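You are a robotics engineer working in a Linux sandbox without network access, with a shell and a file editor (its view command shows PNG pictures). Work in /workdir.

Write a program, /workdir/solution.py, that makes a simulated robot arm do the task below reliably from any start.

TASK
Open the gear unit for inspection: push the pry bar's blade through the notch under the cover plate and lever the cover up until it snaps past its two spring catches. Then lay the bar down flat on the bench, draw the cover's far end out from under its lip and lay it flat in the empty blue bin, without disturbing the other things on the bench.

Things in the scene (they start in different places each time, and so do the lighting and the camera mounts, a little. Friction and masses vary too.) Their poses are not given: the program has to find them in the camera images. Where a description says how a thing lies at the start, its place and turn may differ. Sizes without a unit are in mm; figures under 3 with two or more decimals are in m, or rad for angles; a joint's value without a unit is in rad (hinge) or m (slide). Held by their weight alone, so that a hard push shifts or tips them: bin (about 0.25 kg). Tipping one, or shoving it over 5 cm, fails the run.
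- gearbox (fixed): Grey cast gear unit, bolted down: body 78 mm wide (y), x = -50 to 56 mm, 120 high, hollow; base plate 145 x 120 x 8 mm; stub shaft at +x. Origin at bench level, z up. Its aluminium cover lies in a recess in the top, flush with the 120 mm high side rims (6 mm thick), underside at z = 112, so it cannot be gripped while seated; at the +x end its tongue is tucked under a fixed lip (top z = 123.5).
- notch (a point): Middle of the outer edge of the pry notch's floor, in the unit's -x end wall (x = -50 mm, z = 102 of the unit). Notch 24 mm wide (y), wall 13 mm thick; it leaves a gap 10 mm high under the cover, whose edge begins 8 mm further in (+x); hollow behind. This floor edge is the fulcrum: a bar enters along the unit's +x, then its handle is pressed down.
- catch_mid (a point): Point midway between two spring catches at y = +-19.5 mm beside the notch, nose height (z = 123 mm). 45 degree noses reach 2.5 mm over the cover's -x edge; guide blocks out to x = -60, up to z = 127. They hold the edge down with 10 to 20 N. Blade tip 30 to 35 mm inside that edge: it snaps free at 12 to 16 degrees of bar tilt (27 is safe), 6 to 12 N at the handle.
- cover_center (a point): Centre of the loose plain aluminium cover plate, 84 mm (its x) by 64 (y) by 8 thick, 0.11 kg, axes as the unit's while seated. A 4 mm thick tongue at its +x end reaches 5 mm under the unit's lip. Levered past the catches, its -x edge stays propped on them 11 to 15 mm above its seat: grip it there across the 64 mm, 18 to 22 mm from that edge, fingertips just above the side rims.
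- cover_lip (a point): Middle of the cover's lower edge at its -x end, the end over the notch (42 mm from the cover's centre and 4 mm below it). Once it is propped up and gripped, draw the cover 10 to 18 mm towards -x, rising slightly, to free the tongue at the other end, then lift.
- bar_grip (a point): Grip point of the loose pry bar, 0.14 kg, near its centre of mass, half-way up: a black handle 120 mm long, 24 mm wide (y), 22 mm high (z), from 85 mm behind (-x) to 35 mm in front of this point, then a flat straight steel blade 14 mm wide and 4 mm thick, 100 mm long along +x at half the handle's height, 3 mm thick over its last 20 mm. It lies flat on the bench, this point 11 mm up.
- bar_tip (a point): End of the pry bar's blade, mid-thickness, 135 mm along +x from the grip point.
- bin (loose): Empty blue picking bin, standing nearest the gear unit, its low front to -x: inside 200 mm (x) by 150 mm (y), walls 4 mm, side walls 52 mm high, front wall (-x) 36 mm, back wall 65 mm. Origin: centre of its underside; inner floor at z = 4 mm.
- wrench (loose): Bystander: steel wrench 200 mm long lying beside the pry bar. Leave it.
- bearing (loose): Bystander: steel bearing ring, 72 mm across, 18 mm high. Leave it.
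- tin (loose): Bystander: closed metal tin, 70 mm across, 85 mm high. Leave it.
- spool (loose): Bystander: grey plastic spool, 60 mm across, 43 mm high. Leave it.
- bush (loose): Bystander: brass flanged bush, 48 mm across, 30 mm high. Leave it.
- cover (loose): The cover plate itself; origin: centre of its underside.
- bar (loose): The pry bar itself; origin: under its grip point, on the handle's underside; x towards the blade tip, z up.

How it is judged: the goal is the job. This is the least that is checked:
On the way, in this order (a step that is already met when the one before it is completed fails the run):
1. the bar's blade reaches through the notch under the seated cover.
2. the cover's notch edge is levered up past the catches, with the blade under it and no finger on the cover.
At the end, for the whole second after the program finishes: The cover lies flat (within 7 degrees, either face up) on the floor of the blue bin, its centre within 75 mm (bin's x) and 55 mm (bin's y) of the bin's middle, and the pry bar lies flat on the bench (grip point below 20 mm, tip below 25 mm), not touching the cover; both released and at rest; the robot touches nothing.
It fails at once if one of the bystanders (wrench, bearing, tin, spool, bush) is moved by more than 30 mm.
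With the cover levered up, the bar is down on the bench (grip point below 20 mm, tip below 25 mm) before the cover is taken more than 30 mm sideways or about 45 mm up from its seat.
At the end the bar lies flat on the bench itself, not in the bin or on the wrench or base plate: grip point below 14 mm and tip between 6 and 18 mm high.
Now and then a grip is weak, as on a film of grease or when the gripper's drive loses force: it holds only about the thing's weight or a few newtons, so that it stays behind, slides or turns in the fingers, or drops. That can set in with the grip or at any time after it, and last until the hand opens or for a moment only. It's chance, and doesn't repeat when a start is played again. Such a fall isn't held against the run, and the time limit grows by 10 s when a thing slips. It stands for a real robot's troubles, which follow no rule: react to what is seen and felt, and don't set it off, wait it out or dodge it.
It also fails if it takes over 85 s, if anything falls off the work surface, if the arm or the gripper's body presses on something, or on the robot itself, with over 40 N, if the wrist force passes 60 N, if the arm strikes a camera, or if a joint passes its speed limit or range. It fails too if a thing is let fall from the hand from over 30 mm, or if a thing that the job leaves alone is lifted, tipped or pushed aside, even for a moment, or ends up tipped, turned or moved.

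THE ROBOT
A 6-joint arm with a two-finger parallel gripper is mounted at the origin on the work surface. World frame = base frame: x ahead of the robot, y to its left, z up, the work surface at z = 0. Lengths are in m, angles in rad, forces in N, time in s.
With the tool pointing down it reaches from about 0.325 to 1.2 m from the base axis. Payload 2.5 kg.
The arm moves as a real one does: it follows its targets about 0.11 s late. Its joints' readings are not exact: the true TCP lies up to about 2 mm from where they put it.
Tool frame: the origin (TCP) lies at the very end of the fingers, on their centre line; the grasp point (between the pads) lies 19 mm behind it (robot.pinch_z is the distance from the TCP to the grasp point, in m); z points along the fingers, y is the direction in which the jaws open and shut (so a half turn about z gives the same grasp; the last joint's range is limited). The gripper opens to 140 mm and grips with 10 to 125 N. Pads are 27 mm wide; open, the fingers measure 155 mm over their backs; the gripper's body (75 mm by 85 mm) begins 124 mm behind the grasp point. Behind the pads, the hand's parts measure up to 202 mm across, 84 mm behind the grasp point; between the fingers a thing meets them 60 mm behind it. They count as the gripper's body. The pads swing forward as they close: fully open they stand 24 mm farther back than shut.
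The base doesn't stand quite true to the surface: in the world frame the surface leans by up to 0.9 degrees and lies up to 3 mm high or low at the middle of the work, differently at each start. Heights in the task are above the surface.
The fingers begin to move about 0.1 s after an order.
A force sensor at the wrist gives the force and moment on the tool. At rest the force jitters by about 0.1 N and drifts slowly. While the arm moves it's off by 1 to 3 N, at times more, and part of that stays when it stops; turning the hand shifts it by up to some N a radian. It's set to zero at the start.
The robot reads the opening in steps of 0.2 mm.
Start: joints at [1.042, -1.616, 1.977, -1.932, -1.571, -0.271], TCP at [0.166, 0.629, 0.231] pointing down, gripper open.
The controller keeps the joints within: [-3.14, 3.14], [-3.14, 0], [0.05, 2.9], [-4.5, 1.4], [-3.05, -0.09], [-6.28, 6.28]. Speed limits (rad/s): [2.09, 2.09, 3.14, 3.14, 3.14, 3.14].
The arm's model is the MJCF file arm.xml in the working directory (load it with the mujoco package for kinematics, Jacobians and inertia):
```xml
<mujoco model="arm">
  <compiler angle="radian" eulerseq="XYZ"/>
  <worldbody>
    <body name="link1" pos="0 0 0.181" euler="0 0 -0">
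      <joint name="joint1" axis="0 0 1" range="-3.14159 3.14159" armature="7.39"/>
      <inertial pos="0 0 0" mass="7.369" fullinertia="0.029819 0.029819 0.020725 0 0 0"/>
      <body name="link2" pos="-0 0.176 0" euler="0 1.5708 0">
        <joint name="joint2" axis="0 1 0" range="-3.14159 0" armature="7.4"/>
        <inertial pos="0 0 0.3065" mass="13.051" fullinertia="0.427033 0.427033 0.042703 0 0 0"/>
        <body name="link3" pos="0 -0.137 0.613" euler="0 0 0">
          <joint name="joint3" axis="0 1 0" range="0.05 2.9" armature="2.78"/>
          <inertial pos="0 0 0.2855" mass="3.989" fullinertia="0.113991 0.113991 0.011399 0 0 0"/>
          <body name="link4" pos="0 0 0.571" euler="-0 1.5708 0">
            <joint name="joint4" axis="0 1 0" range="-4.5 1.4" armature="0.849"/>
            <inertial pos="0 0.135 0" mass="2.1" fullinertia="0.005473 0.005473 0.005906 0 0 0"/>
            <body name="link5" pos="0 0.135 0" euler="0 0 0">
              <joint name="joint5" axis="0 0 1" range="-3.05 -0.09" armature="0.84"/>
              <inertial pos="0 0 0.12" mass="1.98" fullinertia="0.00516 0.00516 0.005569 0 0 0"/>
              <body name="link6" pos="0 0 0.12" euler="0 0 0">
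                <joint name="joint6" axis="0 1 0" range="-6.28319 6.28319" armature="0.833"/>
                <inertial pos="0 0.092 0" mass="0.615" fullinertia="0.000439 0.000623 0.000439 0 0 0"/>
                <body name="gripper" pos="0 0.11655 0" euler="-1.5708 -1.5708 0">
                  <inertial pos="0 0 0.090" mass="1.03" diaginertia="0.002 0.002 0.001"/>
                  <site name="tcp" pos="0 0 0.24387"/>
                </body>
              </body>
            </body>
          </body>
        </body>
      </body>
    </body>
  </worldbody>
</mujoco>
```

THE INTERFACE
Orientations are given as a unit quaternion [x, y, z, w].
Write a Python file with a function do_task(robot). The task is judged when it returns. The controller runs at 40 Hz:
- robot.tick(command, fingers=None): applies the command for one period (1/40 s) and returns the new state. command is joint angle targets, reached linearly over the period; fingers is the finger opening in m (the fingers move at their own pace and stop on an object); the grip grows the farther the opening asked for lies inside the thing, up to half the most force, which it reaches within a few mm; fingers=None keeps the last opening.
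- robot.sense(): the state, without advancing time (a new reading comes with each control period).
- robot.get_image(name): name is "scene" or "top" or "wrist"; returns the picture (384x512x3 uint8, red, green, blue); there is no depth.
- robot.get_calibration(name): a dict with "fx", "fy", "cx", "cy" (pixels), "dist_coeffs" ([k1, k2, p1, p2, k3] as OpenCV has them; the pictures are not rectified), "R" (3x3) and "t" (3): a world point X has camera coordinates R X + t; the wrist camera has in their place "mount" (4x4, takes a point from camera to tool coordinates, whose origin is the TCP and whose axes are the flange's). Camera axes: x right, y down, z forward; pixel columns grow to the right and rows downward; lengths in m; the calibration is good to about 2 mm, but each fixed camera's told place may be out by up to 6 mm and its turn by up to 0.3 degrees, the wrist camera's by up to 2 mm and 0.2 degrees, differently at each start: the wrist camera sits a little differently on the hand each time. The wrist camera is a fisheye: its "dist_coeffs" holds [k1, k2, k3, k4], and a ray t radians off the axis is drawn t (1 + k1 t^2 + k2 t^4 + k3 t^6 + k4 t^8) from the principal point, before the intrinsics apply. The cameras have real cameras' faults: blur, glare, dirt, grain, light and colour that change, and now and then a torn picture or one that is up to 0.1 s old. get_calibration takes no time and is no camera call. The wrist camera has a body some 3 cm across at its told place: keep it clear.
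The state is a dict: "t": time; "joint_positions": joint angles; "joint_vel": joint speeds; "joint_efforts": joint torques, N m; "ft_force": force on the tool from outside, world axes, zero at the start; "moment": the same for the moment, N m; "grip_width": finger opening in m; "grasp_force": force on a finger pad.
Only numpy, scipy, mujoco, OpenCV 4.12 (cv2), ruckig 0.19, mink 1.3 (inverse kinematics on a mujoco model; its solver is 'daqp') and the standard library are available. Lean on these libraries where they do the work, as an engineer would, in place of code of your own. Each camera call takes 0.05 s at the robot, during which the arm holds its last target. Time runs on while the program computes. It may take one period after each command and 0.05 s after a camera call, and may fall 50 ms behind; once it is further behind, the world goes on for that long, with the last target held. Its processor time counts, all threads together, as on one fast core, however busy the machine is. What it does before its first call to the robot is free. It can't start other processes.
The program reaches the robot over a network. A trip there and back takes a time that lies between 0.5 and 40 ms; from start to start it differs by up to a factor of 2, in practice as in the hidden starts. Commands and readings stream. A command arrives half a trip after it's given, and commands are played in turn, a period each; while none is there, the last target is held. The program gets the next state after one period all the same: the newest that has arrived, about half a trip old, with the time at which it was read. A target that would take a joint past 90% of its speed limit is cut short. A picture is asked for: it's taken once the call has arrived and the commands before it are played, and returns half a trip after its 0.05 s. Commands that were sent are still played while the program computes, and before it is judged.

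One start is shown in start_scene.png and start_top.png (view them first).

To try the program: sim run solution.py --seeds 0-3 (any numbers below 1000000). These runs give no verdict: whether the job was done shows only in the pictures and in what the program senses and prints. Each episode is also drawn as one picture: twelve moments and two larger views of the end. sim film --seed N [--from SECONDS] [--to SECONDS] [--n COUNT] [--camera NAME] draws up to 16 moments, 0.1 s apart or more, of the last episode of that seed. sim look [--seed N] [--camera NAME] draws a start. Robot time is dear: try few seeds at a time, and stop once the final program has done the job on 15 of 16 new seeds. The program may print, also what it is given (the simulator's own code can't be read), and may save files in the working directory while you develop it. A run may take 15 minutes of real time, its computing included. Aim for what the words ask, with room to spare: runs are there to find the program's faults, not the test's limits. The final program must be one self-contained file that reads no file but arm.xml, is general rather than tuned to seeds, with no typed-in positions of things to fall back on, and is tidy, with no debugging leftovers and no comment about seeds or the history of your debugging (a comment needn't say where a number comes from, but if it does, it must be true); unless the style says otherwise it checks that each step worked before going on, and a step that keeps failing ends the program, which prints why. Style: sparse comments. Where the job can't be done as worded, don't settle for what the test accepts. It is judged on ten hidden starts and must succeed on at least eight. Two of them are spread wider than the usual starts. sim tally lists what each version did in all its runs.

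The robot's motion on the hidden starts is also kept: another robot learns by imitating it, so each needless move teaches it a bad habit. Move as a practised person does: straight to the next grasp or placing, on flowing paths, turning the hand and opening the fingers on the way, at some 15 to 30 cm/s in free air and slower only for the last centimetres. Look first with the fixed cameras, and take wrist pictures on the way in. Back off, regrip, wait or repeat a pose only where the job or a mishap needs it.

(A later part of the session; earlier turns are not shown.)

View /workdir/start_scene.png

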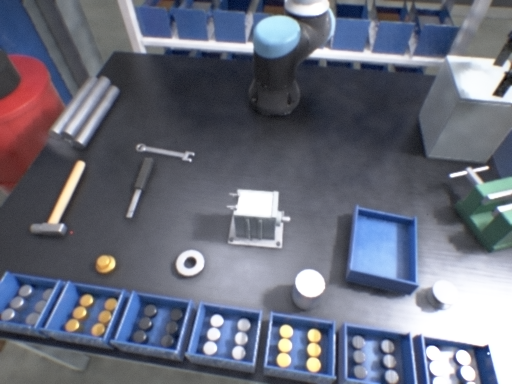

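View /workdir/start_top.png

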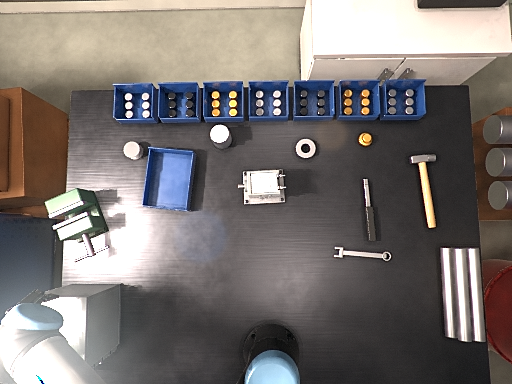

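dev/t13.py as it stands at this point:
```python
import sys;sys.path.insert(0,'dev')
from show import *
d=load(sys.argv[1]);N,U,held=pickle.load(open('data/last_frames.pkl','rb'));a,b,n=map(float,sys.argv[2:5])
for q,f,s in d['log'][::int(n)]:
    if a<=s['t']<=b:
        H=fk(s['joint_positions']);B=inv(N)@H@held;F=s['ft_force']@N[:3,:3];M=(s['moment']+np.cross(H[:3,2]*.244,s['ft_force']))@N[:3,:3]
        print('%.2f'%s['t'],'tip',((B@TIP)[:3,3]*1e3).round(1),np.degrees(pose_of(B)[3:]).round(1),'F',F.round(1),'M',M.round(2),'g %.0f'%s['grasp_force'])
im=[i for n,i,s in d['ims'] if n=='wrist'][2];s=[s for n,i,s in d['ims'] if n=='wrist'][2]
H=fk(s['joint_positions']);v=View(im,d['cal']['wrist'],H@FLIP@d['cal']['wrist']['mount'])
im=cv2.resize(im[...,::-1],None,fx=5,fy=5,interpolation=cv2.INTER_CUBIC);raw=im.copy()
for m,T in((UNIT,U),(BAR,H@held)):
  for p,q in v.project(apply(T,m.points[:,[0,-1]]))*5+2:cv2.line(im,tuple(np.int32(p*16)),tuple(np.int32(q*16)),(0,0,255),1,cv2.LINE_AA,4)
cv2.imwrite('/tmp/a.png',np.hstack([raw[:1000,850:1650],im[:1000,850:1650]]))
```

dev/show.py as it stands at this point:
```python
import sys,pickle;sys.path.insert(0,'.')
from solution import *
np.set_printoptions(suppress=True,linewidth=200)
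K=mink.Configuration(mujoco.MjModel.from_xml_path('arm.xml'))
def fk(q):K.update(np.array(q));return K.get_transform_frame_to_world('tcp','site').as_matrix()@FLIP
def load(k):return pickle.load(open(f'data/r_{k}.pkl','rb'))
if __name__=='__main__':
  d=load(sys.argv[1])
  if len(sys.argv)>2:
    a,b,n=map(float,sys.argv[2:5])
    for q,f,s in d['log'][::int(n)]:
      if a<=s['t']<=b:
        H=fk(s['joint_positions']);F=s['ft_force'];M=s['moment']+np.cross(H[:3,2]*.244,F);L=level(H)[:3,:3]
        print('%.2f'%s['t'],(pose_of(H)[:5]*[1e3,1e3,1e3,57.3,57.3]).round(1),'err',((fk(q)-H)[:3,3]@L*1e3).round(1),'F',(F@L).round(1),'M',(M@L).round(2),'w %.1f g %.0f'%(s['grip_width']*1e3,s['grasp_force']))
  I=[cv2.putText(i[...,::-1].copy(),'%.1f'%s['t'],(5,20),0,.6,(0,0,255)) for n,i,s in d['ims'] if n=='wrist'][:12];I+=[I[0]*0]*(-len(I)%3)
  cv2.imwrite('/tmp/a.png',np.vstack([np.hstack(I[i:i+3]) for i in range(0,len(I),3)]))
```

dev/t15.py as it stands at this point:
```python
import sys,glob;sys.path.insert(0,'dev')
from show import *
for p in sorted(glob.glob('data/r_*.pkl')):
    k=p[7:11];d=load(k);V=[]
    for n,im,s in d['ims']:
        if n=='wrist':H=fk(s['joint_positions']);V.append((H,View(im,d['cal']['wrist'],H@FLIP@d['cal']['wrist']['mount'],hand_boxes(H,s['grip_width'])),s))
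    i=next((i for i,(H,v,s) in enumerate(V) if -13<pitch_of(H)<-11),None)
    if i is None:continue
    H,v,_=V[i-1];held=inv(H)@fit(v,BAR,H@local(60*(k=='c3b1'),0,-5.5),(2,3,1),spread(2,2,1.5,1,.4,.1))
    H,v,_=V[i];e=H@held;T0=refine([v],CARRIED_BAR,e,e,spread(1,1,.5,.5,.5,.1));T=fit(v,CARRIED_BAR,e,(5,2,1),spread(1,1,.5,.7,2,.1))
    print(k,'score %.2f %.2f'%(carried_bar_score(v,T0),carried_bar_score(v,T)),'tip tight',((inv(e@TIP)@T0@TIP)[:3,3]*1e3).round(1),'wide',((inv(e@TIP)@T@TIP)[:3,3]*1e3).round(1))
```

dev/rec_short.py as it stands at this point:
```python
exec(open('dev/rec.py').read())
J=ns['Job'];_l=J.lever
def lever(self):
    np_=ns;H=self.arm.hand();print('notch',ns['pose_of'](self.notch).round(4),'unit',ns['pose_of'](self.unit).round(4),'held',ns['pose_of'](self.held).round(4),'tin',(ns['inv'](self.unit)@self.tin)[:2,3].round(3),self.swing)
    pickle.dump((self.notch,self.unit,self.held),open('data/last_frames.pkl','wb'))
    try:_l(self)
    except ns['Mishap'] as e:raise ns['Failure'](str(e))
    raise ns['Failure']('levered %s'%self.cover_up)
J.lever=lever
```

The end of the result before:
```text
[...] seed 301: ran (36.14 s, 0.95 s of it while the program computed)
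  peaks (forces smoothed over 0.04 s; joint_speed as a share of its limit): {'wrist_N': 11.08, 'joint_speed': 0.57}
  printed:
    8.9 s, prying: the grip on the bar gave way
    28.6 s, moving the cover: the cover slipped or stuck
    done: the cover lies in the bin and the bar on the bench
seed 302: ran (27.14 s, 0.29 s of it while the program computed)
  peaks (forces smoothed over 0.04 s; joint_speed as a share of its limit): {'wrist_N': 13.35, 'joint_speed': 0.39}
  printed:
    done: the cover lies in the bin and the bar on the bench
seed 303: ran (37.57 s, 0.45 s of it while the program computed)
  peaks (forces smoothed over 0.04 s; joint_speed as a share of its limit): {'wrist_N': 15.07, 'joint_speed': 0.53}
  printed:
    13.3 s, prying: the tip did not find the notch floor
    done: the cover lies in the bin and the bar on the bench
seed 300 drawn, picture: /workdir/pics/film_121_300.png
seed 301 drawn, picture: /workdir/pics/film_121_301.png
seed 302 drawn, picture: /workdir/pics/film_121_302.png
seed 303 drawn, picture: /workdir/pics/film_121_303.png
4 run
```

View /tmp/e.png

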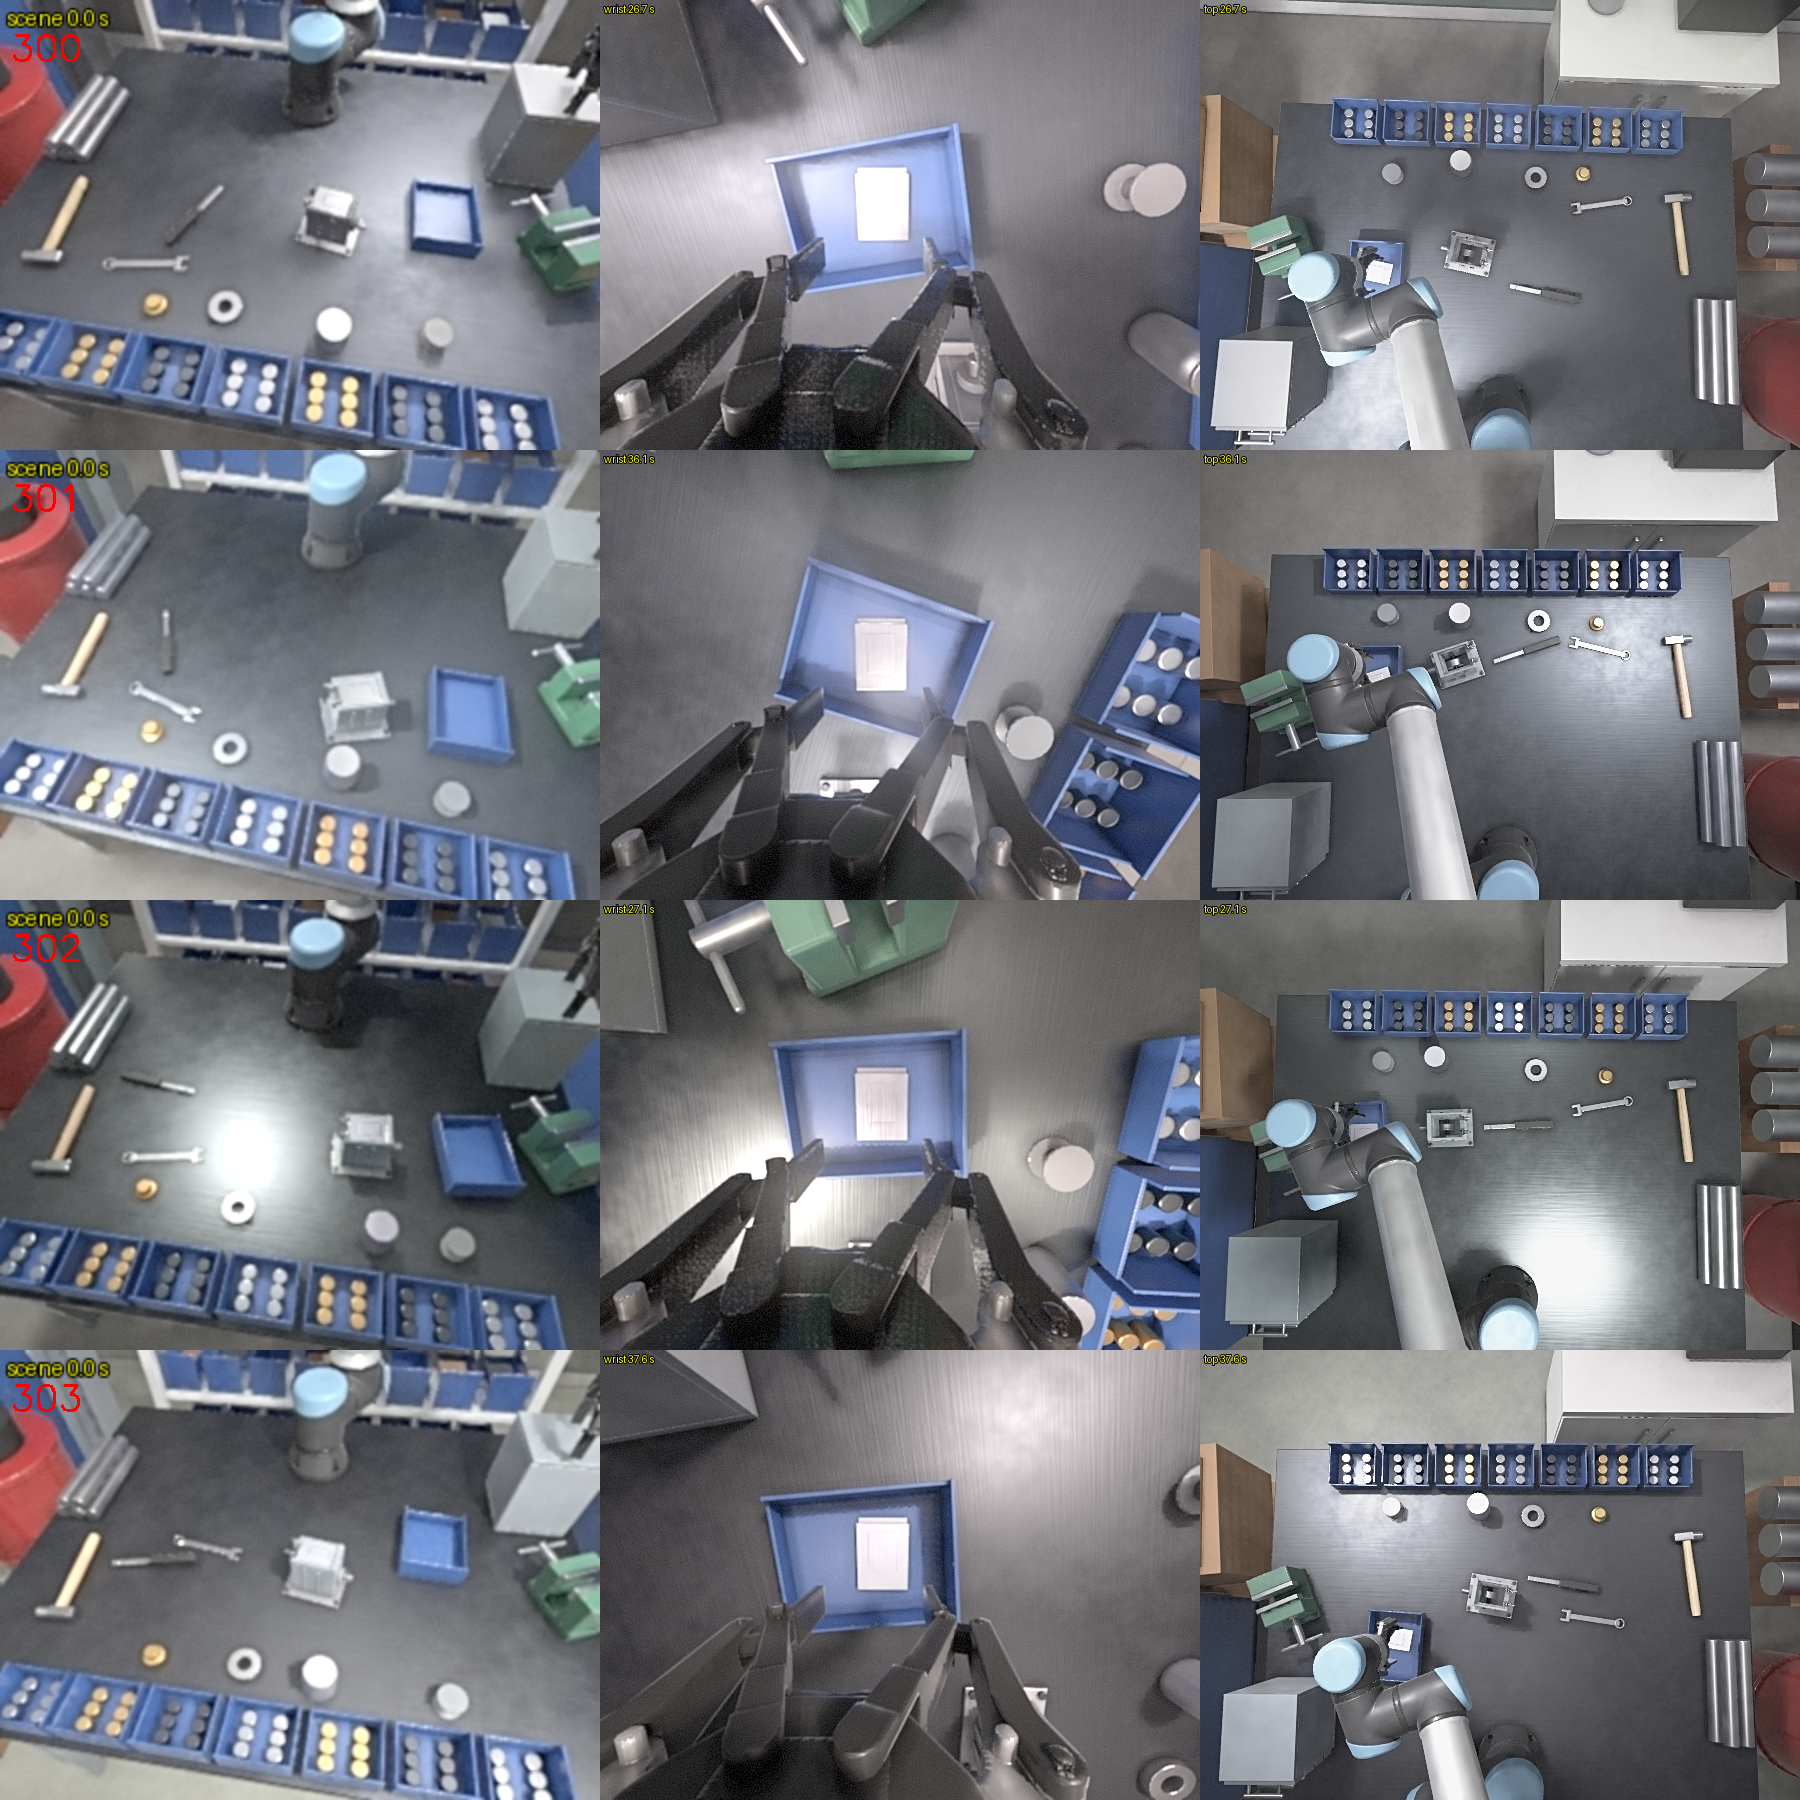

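```bash
cd /workdir && sim film --seed 303 --from 6.8 --to 13.4 --n 12 --camera wrist
```

View /workdir/pics/part_7_303.png

```text
picture: /workdir/pics/part_7_303.png
```

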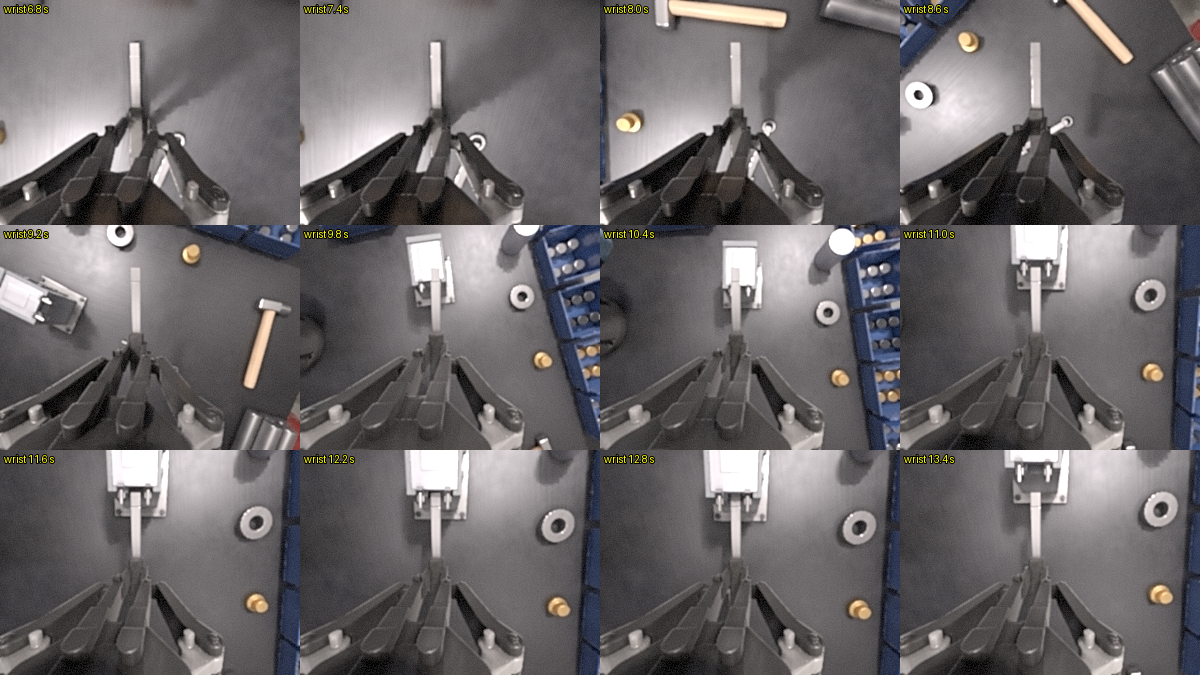

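```bash
cd /workdir && cat > dev/rec_short.py <<'E'
exec(open('dev/rec.py').read())
J=ns['Job'];_l=J.enter_notch
def enter(self):
    try:_l(self);r='ok'
    except ns['Mishap'] as e:r=str(e)
    print('notch',ns['pose_of'](self.notch).round(4),'unit',ns['pose_of'](self.unit).round(4),'held',ns['pose_of'](self.held).round(4))
    pickle.dump((self.unit,self.unit,self.held),open('data/last_frames.pkl','wb'))
    raise ns['Failure'](r)
J.enter_notch=enter
E
sim run dev/rec_short.py --seeds 303 | tee /tmp/o; python dev/t13.py $(grep -o 'key ....' /tmp/o | cut -c5-) 11.2 13 2
```

View /tmp/a.png

```text
seed 303: ran (14.9 s, 0.5 s of it while the program computed)
  peaks (forces smoothed over 0.04 s; joint_speed as a share of its limit): {'wrist_N': 10.49, 'joint_speed': 0.53}
  printed:
    key 9867
    notch [0.484  0.0558 0.     1.406  0.     0.    ] unit [ 0.4823  0.0559 -0.0022  1.4017  0.0003  0.0079] held [ 0.0004 -0.0007 -0.0068 -0.0056  0.0027  0.    ]
    stopped: the tip did not find the notch floor
seed 303 drawn, picture: /workdir/pics/film_122_303.png
1 run
11.23 tip [-56.8   0.4 132.1] [ 0.  -1.3  0. ] F [ 0.4  0.7 -2.1] M [-0.17  0.13 -0.02] g 61
11.28 tip [-57.1   0.4 127.3] [ 0.  -0.7  0. ] F [-0.1  0.5 -3. ] M [-0.15 -0.01 -0.  ] g 61
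11.33 tip [-57.    0.4 124.2] [ 0.  -0.3  0. ] F [ 0.1  0.3 -2. ] M [-0.07  0.06  0.01] g 61
11.38 tip [-56.5   0.3 122. ] [ 0.  -0.1  0. ] F [-0.2 -0.  -1. ] M [-0.01 -0.01 -0.  ] g 61
11.43 tip [-55.5   0.2 119.9] [ 0.  -0.1  0. ] F [ 0.1 -0.6 -0.3] M [ 0.14  0.08 -0.  ] g 61
11.48 tip [-54.3   0.1 117.9] [ 0. -0.  0.] F [-0.  -0.2 -0.6] M [ 0.03  0.03 -0.01] g 61
11.53 tip [-53.    0.1 115.8] [ 0. -0.  0.] F [ 0.4  0.1 -0.9] M [-0.05  0.12 -0.  ] g 61
11.58 tip [-51.6   0.1 113.8] [ 0. -0.  0.] F [-0.6  0.3 -1.3] M [-0.09 -0.14 -0.02] g 61
11.63 tip [-50.4   0.2 112.1] [ 0. -0.  0.] F [-0.6  0.3 -1.4] M [-0.09 -0.16 -0.03] g 61
11.68 tip [-49.5   0.2 110.8] [ 0. -0.  0.] F [-0.   0.5 -0.9] M [-0.14 -0.02 -0.03] g 61
11.73 tip [-48.9   0.2 110. ] [ 0. -0.  0.] F [ 0.1  0.2 -1.3] M [-0.07  0.05 -0.01] g 61
11.78 tip [-48.4   0.2 109.4] [ 0. -0.  0.] F [ 0.1  0.3 -1. ] M [-0.1   0.06 -0.  ] g 61
11.83 tip [-47.8   0.2 108.8] [ 0. -0.  0.] F [-0.1  0.4 -1. ] M [-0.11  0.01 -0.01] g 61
11.88 tip [-47.3   0.1 108.2] [ 0. -0.  0.] F [ 0.3 -0.2 -1.2] M [0.03 0.08 0.01] g 61
11.93 tip [-46.7   0.1 107.7] [ 0. -0.  0.] F [-0.4  0.4 -1.7] M [-0.12 -0.07 -0.03] g 61
11.98 tip [-46.1   0.1 107.1] [ 0. -0.  0.] F [-0.4  0.2 -1.3] M [-0.07 -0.08  0.01] g 61
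12.03 tip [-45.6   0.1 106.5] [ 0. -0.  0.] F [-0.3  0.7 -1.3] M [-0.2  -0.06 -0.01] g 61
12.08 tip [-45.    0.1 106. ] [ 0. -0.  0.] F [-0.   0.6 -1.2] M [-0.17  0.04 -0.  ] g 61
12.13 tip [-44.4   0.1 105.4] [ 0. -0.  0.] F [-0.8  0.8 -1. ] M [-0.22 -0.17  0.  ] g 61
12.18 tip [-43.9   0.1 104.8] [ 0. -0.  0.] F [-0.2  0.1 -1.1] M [-0.04 -0.03 -0.01] g 61
12.23 tip [-43.3   0.1 104.3] [ 0. -0.  0.] F [ 0.1 -0.1 -1. ] M [-0.01  0.07  0.  ] g 61
12.28 tip [-42.8   0.1 103.7] [ 0. -0.  0.] F [-0.7 -0.1 -0.6] M [ 0.   -0.12  0.  ] g 61
12.33 tip [-42.2   0.1 103.1] [ 0. -0.  0.] F [-0.  -0.3 -0.7] M [0.06 0.02 0.  ] g 61
12.38 tip [-41.6   0.1 102.6] [ 0. -0.  0.] F [ 0.1 -0.6 -0.4] M [0.12 0.03 0.01] g 61
12.43 tip [-41.1   0.1 102. ] [ 0. -0.  0.] F [-0.2  0.1 -0.8] M [-0.04 -0.02 -0.01] g 61
12.48 tip [-40.5   0.1 101.4] [-0. -0.  0.] F [-0.4 -0.  -1.1] M [-0.01 -0.08 -0.  ] g 61
12.53 tip [-39.9   0.1 100.9] [ 0. -0.  0.] F [ 0.1 -0.2 -1.9] M [ 0.02  0.06 -0.01] g 61
12.58 tip [-39.4   0.1 100.3] [ 0. -0.  0.] F [ 0.2 -0.3 -1.6] M [0.05 0.06 0.  ] g 61
12.63 tip [-38.8   0.1  99.7] [ 0. -0.  0.] F [-0.   0.7 -1.3] M [-0.19  0.01 -0.02] g 61
12.68 tip [-38.2   0.1  99.2] [ 0. -0.  0.] F [-0.1  0.1 -1.3] M [-0.06 -0.01  0.  ] g 61
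12.73 tip [-37.7   0.1  98.6] [ 0. -0.  0.] F [-0.   0.4 -1. ] M [-0.12  0.03  0.01] g 61
12.78 tip [-37.1   0.1  98. ] [-0. -0.  0.] F [-0.   0.4 -1.4] M [-0.13  0.02 -0.01] g 61
12.83 tip [-36.6   0.1  97.5] [ 0. -0.  0.] F [-0.1  0.3 -0.9] M [-0.09 -0.03 -0.02] g 61
12.88 tip [-36.2   0.1  97.2] [ 0. -0.  0.] F [-0.3  0.3  0.2] M [-0.09 -0.13  0.02] g 61
12.93 tip [-36.1   0.1  97.1] [ 0. -0.  0.] F [-0.5  0.5  0.4] M [-0.08 -0.21  0.01] g 61
12.98 tip [-36.   0.  97.] [ 0. -0.  0.] F [-0.3  0.8  0.9] M [-0.14 -0.15  0.03] g 61
```

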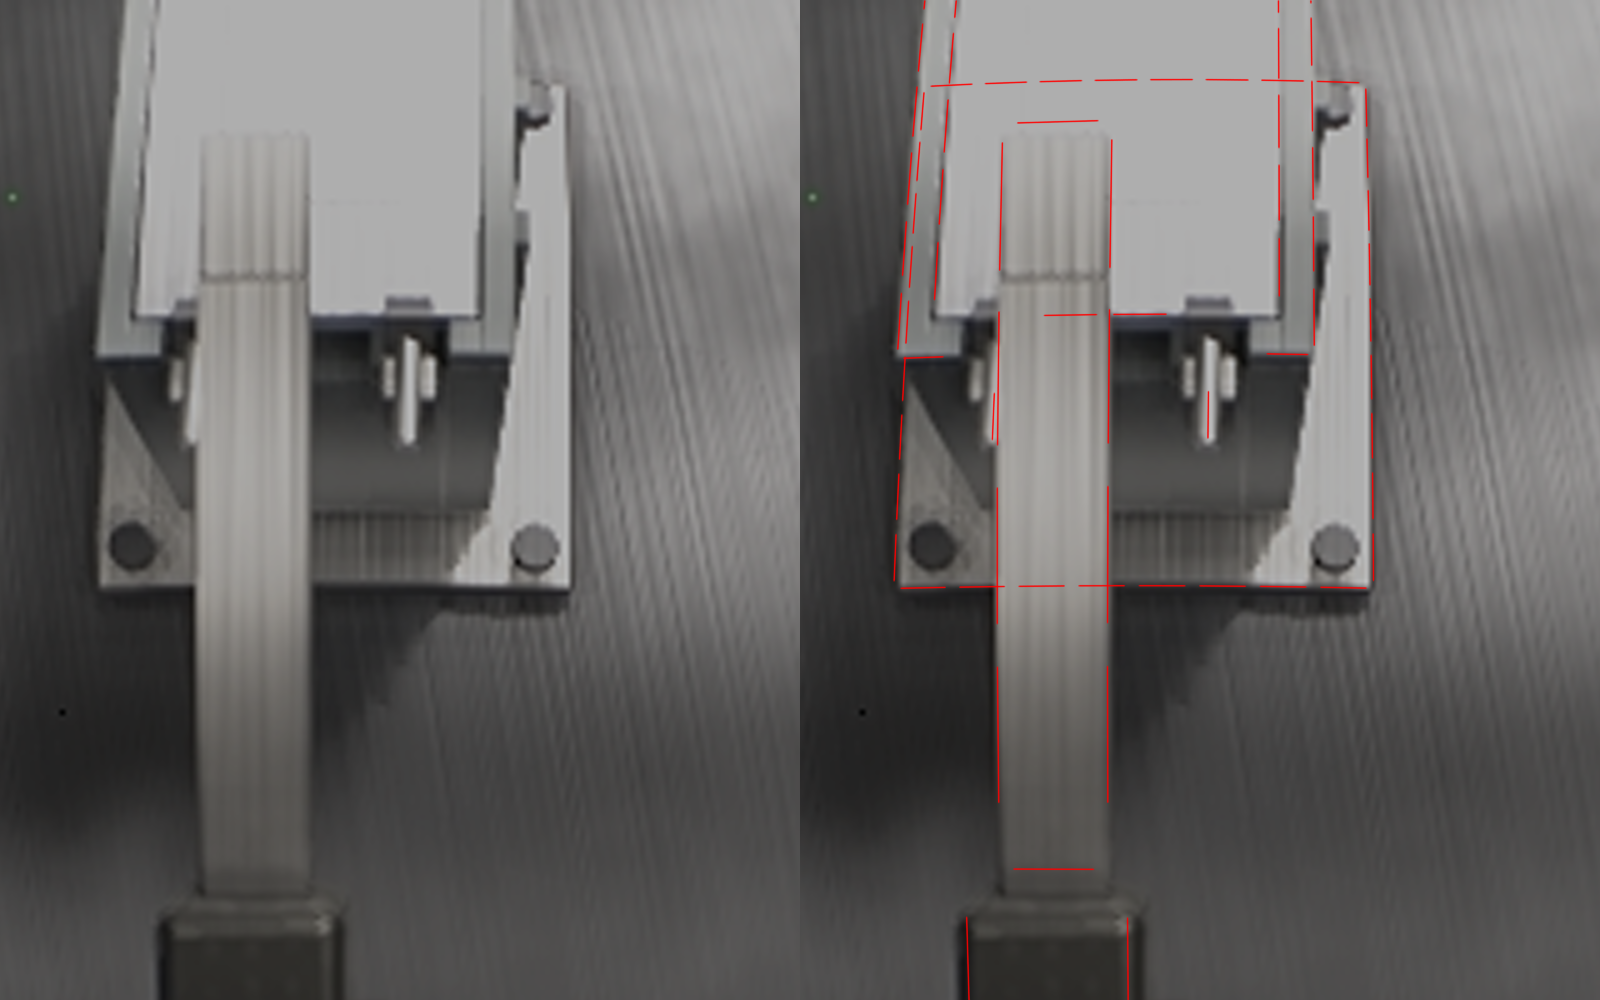

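```bash
cd /workdir && cat > dev/t15.py <<'E'
import sys,glob;sys.path.insert(0,'dev')
from show import *
I=[]
for p in sorted(glob.glob('data/r_*.pkl')):
    k=p[7:11];d=load(k);V=[]
    for n,im,s in d['ims']:
        if n=='wrist':H=fk(s['joint_positions']);V.append((H,View(im,d['cal']['wrist'],H@FLIP@d['cal']['wrist']['mount'],hand_boxes(H,s['grip_width'])),s))
    i=next((i for i,(H,v,s) in enumerate(V) if -13<pitch_of(H)<-11),None)
    if i is None:continue
    H,v,_=V[i-1];out=[k]
    for span,sg in(((2,3,1),spread(2,2,1.5,1,.4,.1)),((6,3,1),spread(4,2,1.5,1,.4,.1))):
        T=fit(v,BAR,H@local(60*(k=='c3b1'),0,-5.5),span,sg);e=evidence(v,BAR,T);held=inv(H)@T
        out+=[(held[:3,3]*1e3).round(1),'tip',((held@TIP)[:3,3]*1e3).round(1),'%.2f %.2f |'%(e['tip'],e['neck'])]
    print(*out)
    if k=='9867':
      for H,v,_ in V[:2]:
        im=cv2.resize(v.rgb[...,::-1].astype('uint8'),None,fx=4,fy=4,interpolation=cv2.INTER_CUBIC)
        for TT,c in((V[i-1][0]@local(0,0,-5.5),(0,0,255)),(T,(0,255,0))):
          for p,q in v.project(apply(TT,BAR.points[:,[0,-1]]))*4+1.5:cv2.line(im,tuple(np.int32(p*16)),tuple(np.int32(q*16)),c,1,cv2.LINE_AA,4)
        I.append(im[:1100,700:1200])
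cv2.imwrite('/tmp/a.png',np.hstack(I))
E
python dev/t15.py
```

View /tmp/a.png

```text
0017 [-0.2 -1.5 -5.2] tip [134.7  -1.    6. ] 0.87 0.68 | [-0.2 -1.5 -5.2] tip [134.7  -1.    6. ] 0.87 0.68 |
00d8 [ 0.2 -0.3 -4.4] tip [135.1  -0.3   6.9] 0.86 0.86 | [ 0.2 -0.3 -4.4] tip [135.1  -0.3   6.9] 0.86 0.86 |
03cc [ 0.  -2.1 -6.2] tip [135.   -0.9   4.8] 0.00 0.68 | [ 0.  -2.1 -6.2] tip [135.   -0.9   4.8] 0.00 0.68 |
07cf [-0.7  1.  -4.4] tip [134.2   0.7   7. ] 0.53 0.82 | [-0.7  1.  -4.4] tip [134.2   0.7   7. ] 0.53 0.82 |
26e0 [-0.1  0.  -6.4] tip [135.    0.4   4.3] 0.86 0.80 | [-0.1  0.  -6.4] tip [135.    0.4   4.3] 0.86 0.80 |
27c2 [-0.3  0.9 -6.8] tip [134.8   0.8   3.8] 0.90 0.83 | [-0.3  0.8 -6.8] tip [134.8   0.8   3.8] 0.90 0.82 |
396b [ 0.1 -1.7 -7.4] tip [135.2  -1.2   3.2] 0.84 0.80 | [ 0.1 -1.7 -7.4] tip [135.2  -1.2   3.2] 0.84 0.80 |
4141 [-0.6 -1.8 -4.6] tip [134.3  -1.    6.8] 0.87 0.79 | [-0.6 -1.8 -4.6] tip [134.3  -1.    6.8] 0.87 0.78 |
430d [ 0.1 -1.3 -5.1] tip [135.1  -1.4   6.1] 0.79 0.60 | [ 0.1 -1.3 -5.1] tip [135.   -1.4   6.1] 0.79 0.60 |
5707 [-0.8 -1.  -6.9] tip [134.2  -0.9   3.7] 0.88 0.78 | [-0.8 -1.  -6.9] tip [134.2  -0.9   3.7] 0.88 0.78 |
5aa7 [-1.1 -0.2 -3.3] tip [133.9  -0.4   8.2] 0.90 0.83 | [-1.1 -0.2 -3.3] tip [133.9  -0.4   8.2] 0.90 0.82 |
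6bf5 [-0.5 -1.4 -5.1] tip [134.4  -0.5   6.2] 0.86 0.82 | [-0.6 -1.5 -5. ] tip [134.4  -0.5   6.3] 0.86 0.82 |
899e [-0.5 -2.1 -6. ] tip [134.5  -1.1   5. ] 0.63 0.79 | [-0.5 -2.1 -6. ] tip [134.5  -1.1   5. ] 0.63 0.79 |
952d [-0.5 -2.1 -5.3] tip [134.5  -1.6   5.8] 0.36 0.83 | [-0.5 -2.1 -5.3] tip [134.5  -1.6   5.8] 0.36 0.83 |
9867 [-0.3 -0.6 -6.6] tip [134.8  -1.7   3.9] 0.87 0.77 | [-0.3 -0.6 -6.6] tip [134.8  -1.7   3.9] 0.87 0.77 |
a945 [-0.2 -1.9 -7. ] tip [134.9  -1.6   3.7] 0.87 0.84 | [-0.2 -1.9 -7. ] tip [134.8  -1.6   3.7] 0.87 0.84 |
c3b1 [60.4 -1.4 -5.7] tip [195.4   0.4   5.4] 0.00 0.82 | [60.4 -1.4 -5.7] tip [195.4   0.4   5.3] 0.00 0.82 |
c5a9 [-0.1 -0.  -5.5] tip [134.8   0.9   5.6] 0.85 0.85 | [-0.1 -0.  -5.5] tip [134.8   0.9   5.6] 0.85 0.85 |
```

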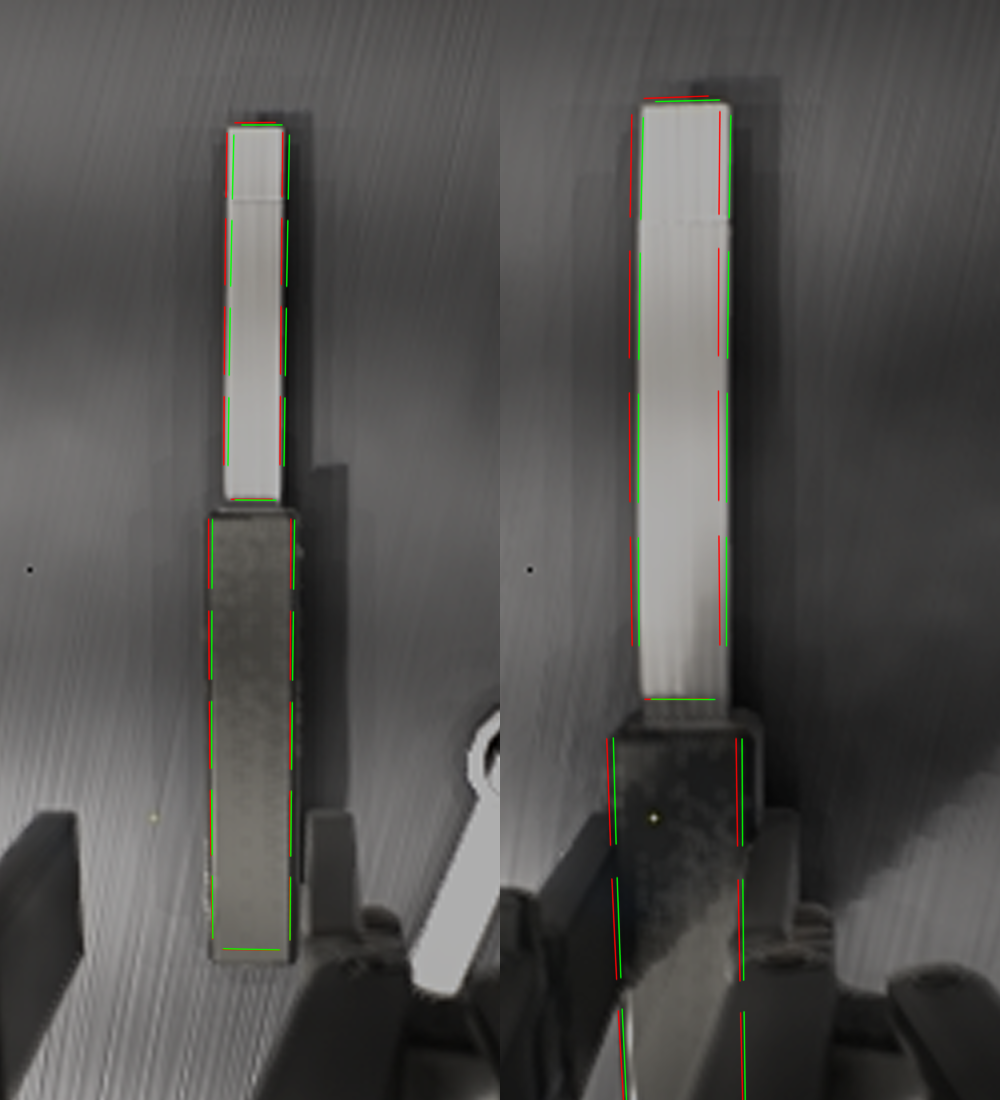

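```bash
cd /workdir && cat > dev/t16.py <<'E'
import sys,glob;sys.path.insert(0,'dev')
from show import *
exec(open('dev/t4.py').read().split('I=[]')[0])
def mk(neck,sh=None,butt=(-83,22),nb=1):
    e=both_sides(41,135,7.2,12.8,BRIGHT_LEFT,'blade')+both_sides(-83,33,10.3,22,EITHER,'handle')+[((135,-7),(135,7),12.5,BRIGHT_LEFT,'tip')]+[((butt[0],10),(butt[0],-10),butt[1],EITHER,'butt')]*nb
    if neck:e+=[((35,7),(35,-7),13,BRIGHT_LEFT,'neck')]
    if sh:e+=[((sh[0],10),(sh[0],-10),sh[1],EITHER,'sh')]
    return Model(e,BAR.boxes,piece=24)
VAR={'base':(BAR,BAR),'noneck':(mk(0),mk(0)),'noneck84':(mk(0,butt=(-84,21.5)),)*2,'noneck85':(mk(0,butt=(-85,21)),)*2,'sh':(mk(1,(34,22)),)*2,'sh_only':(mk(0,(34,22)),)*2,'base/non':(BAR,mk(0)),'b2':(mk(1,butt=(-84,21.5),nb=2),mk(0))}
out=[];ims=[]
for p in sorted(glob.glob('data/r_*.pkl')):
    k=p[7:11];d=load(k);V=[]
    if k in('c3b1','430d','27c2','c5a9'):continue
    j=Job(R(dict(s=d['log'][0][2],cal=d['cal'],im={n:[i for m,i,s in d['ims'] if m==n][:3] for n in('top','scene')})))
    for n,im,s in d['ims']:
        if n=='wrist':H=fk(s['joint_positions']);V.append((H,View(im,d['cal']['wrist'],H@FLIP@d['cal']['wrist']['mount'],hand_boxes(H,s['grip_width'])),s))
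    i=next(i for i,(H,v,s) in enumerate(V) if -13<pitch_of(H)<-11)
    H2,v2,s2=V[i];v2.blinds+=BAR.solids(H2@local(z=-5.5));U=fit(v2,UNIT,j.unit,(14,14,4),spread(15,15,3,5))
    L=[s for q,f,s in d['log'] if s['t']>s2['t']];F=np.array([s['ft_force'] for s in L]);Ht=None
    for n in range(19,len(L)):
        H=fk(L[n]['joint_positions'])
        if (inv(U)@H)[2,3]<.106 and (F[n-1:n+1].mean(0)-F[n-17:n-5].mean(0))[2]>1.6:Ht=H;break
    row=[]
    for name,(m0,m1) in VAR.items():
        bar=level(fit(V[0][1],m0,level(j.bar),(16,14,5),spread(15,15,3,5,.4,.1)));H,v,s=V[i-1]
        held=inv(H)@fit(v,m1,H@frame(pose_of(inv(H)@bar)*[1,0,1,0,1,0]),(2,3,1),spread(2,2,1.5,1,.4,.1))
        row.append(((inv(H)@bar)[2,3]*1e3,(inv(U)@Ht@held@TIP)[2,3]*1e3-102.7))
    out.append(row);print(k,'w %.1f'%(s['grip_width']*1e3),np.array(row).round(1).tolist())
o=np.array(out)
for n,name in enumerate(VAR):print(name,'e mean %.1f sd %.1f range %.1f %.1f'%(o[:,n,1].mean(),o[:,n,1].std(),o[:,n,1].min(),o[:,n,1].max()),'hover dz %.1f'%(o[:,n,0]-o[:,0,0]).mean())
E
python dev/t16.py
```

```text
0017 w 20.5 [[-8.0, -2.5], [-8.1, -2.6], [-9.0, -3.5], [-10.1, -4.3], [-8.1, -2.4], [-8.0, -4.7], [-8.0, -2.5], [-9.1, -3.5]]
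00d8 w 20.8 [[-5.6, 0.0], [-6.1, -0.4], [-7.1, -1.1], [-8.0, -1.9], [-6.1, 0.5], [-6.3, 0.8], [-5.6, 0.1], [-7.1, -1.3]]
03cc w 20.3 [[-5.9, 4.8], [-9.1, 1.7], [-5.5, 4.3], [-3.9, 6.8], [-4.9, 4.2], [-9.4, 2.1], [-5.9, 5.1], [-5.5, 4.9]]
07cf w 21.0 [[-5.9, -1.5], [-6.0, -2.6], [-2.4, -0.1], [-2.4, -0.1], [-6.0, -1.8], [-3.5, -1.4], [-5.9, -2.5], [-4.2, -1.3]]
26e0 w 20.6 [[-7.6, -0.3], [-4.4, 2.8], [-5.4, 2.0], [-1.5, 5.0], [-7.7, -0.1], [-7.8, 0.2], [-7.6, 0.3], [-5.6, 1.8]]
396b w 20.5 [[-7.3, 0.6], [-7.3, -0.1], [-8.4, -0.8], [-3.4, 3.3], [-7.3, 0.7], [-7.4, 0.6], [-7.3, -0.1], [-8.5, -0.9]]
4141 w 20.6 [[-5.9, 3.0], [-5.5, 1.5], [-6.5, 0.7], [-7.8, -0.2], [-5.5, 2.8], [-5.9, -1.1], [-5.9, 1.2], [-6.3, 0.9]]
5707 w 20.3 [[-7.7, 2.7], [-7.6, 2.7], [-8.7, 1.9], [-9.6, 1.2], [-7.7, 2.3], [-7.6, 1.3], [-7.7, 2.6], [-8.6, 1.9]]
5aa7 w 20.8 [[-5.8, 2.6], [-6.0, -0.2], [-6.9, -1.0], [-7.9, -1.8], [-5.9, 2.2], [-6.0, -1.4], [-5.8, -0.1], [-7.1, -1.2]]
6bf5 w 20.8 [[-5.7, 2.4], [-5.7, 1.3], [-6.7, 0.4], [-7.7, -0.4], [-5.7, 2.0], [-8.2, -2.2], [-5.7, 1.3], [-6.7, 0.5]]
899e w 20.3 [[-5.7, 5.1], [-4.7, 7.2], [-4.6, 7.2], [-4.3, 8.1], [-4.8, 5.6], [-8.6, 3.2], [-5.7, 6.0], [-5.7, 6.0]]
952d w 20.6 [[-5.9, -92.0], [-2.2, -88.5], [-2.0, -88.4], [-2.0, -88.4], [-4.7, -90.9], [-4.4, -90.5], [-5.9, -91.5], [-8.6, -93.7]]
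9867 w 21.2 [[-5.9, -5.6], [-2.5, -0.0], [-2.5, -0.0], [-2.5, -0.0], [1.0, 3.3], [1.1, 2.8], [-5.9, -2.7], [-5.9, -2.7]]
a945 w 20.5 [[-5.9, 1.5], [-3.7, 4.4], [-3.7, 4.4], [-3.7, 4.4], [-6.5, 1.4], [-7.7, 1.3], [-5.9, 2.4], [-6.0, 2.3]]
base e mean -5.7 sd 24.1 range -92.0 5.1 hover dz 0.0
noneck e mean -5.2 sd 23.2 range -88.5 7.2 hover dz 0.7
noneck84 e mean -5.3 sd 23.2 range -88.4 7.2 hover dz 0.7
noneck85 e mean -4.9 sd 23.4 range -88.4 8.1 hover dz 1.0
sh e mean -5.0 sd 23.9 range -90.9 5.6 hover dz 0.6
sh_only e mean -6.3 sd 23.4 range -90.5 3.2 hover dz -0.1
base/non e mean -5.7 sd 23.9 range -91.5 6.0 hover dz 0.0
b2 e mean -6.2 sd 24.4 range -93.7 6.0 hover dz -0.5
```

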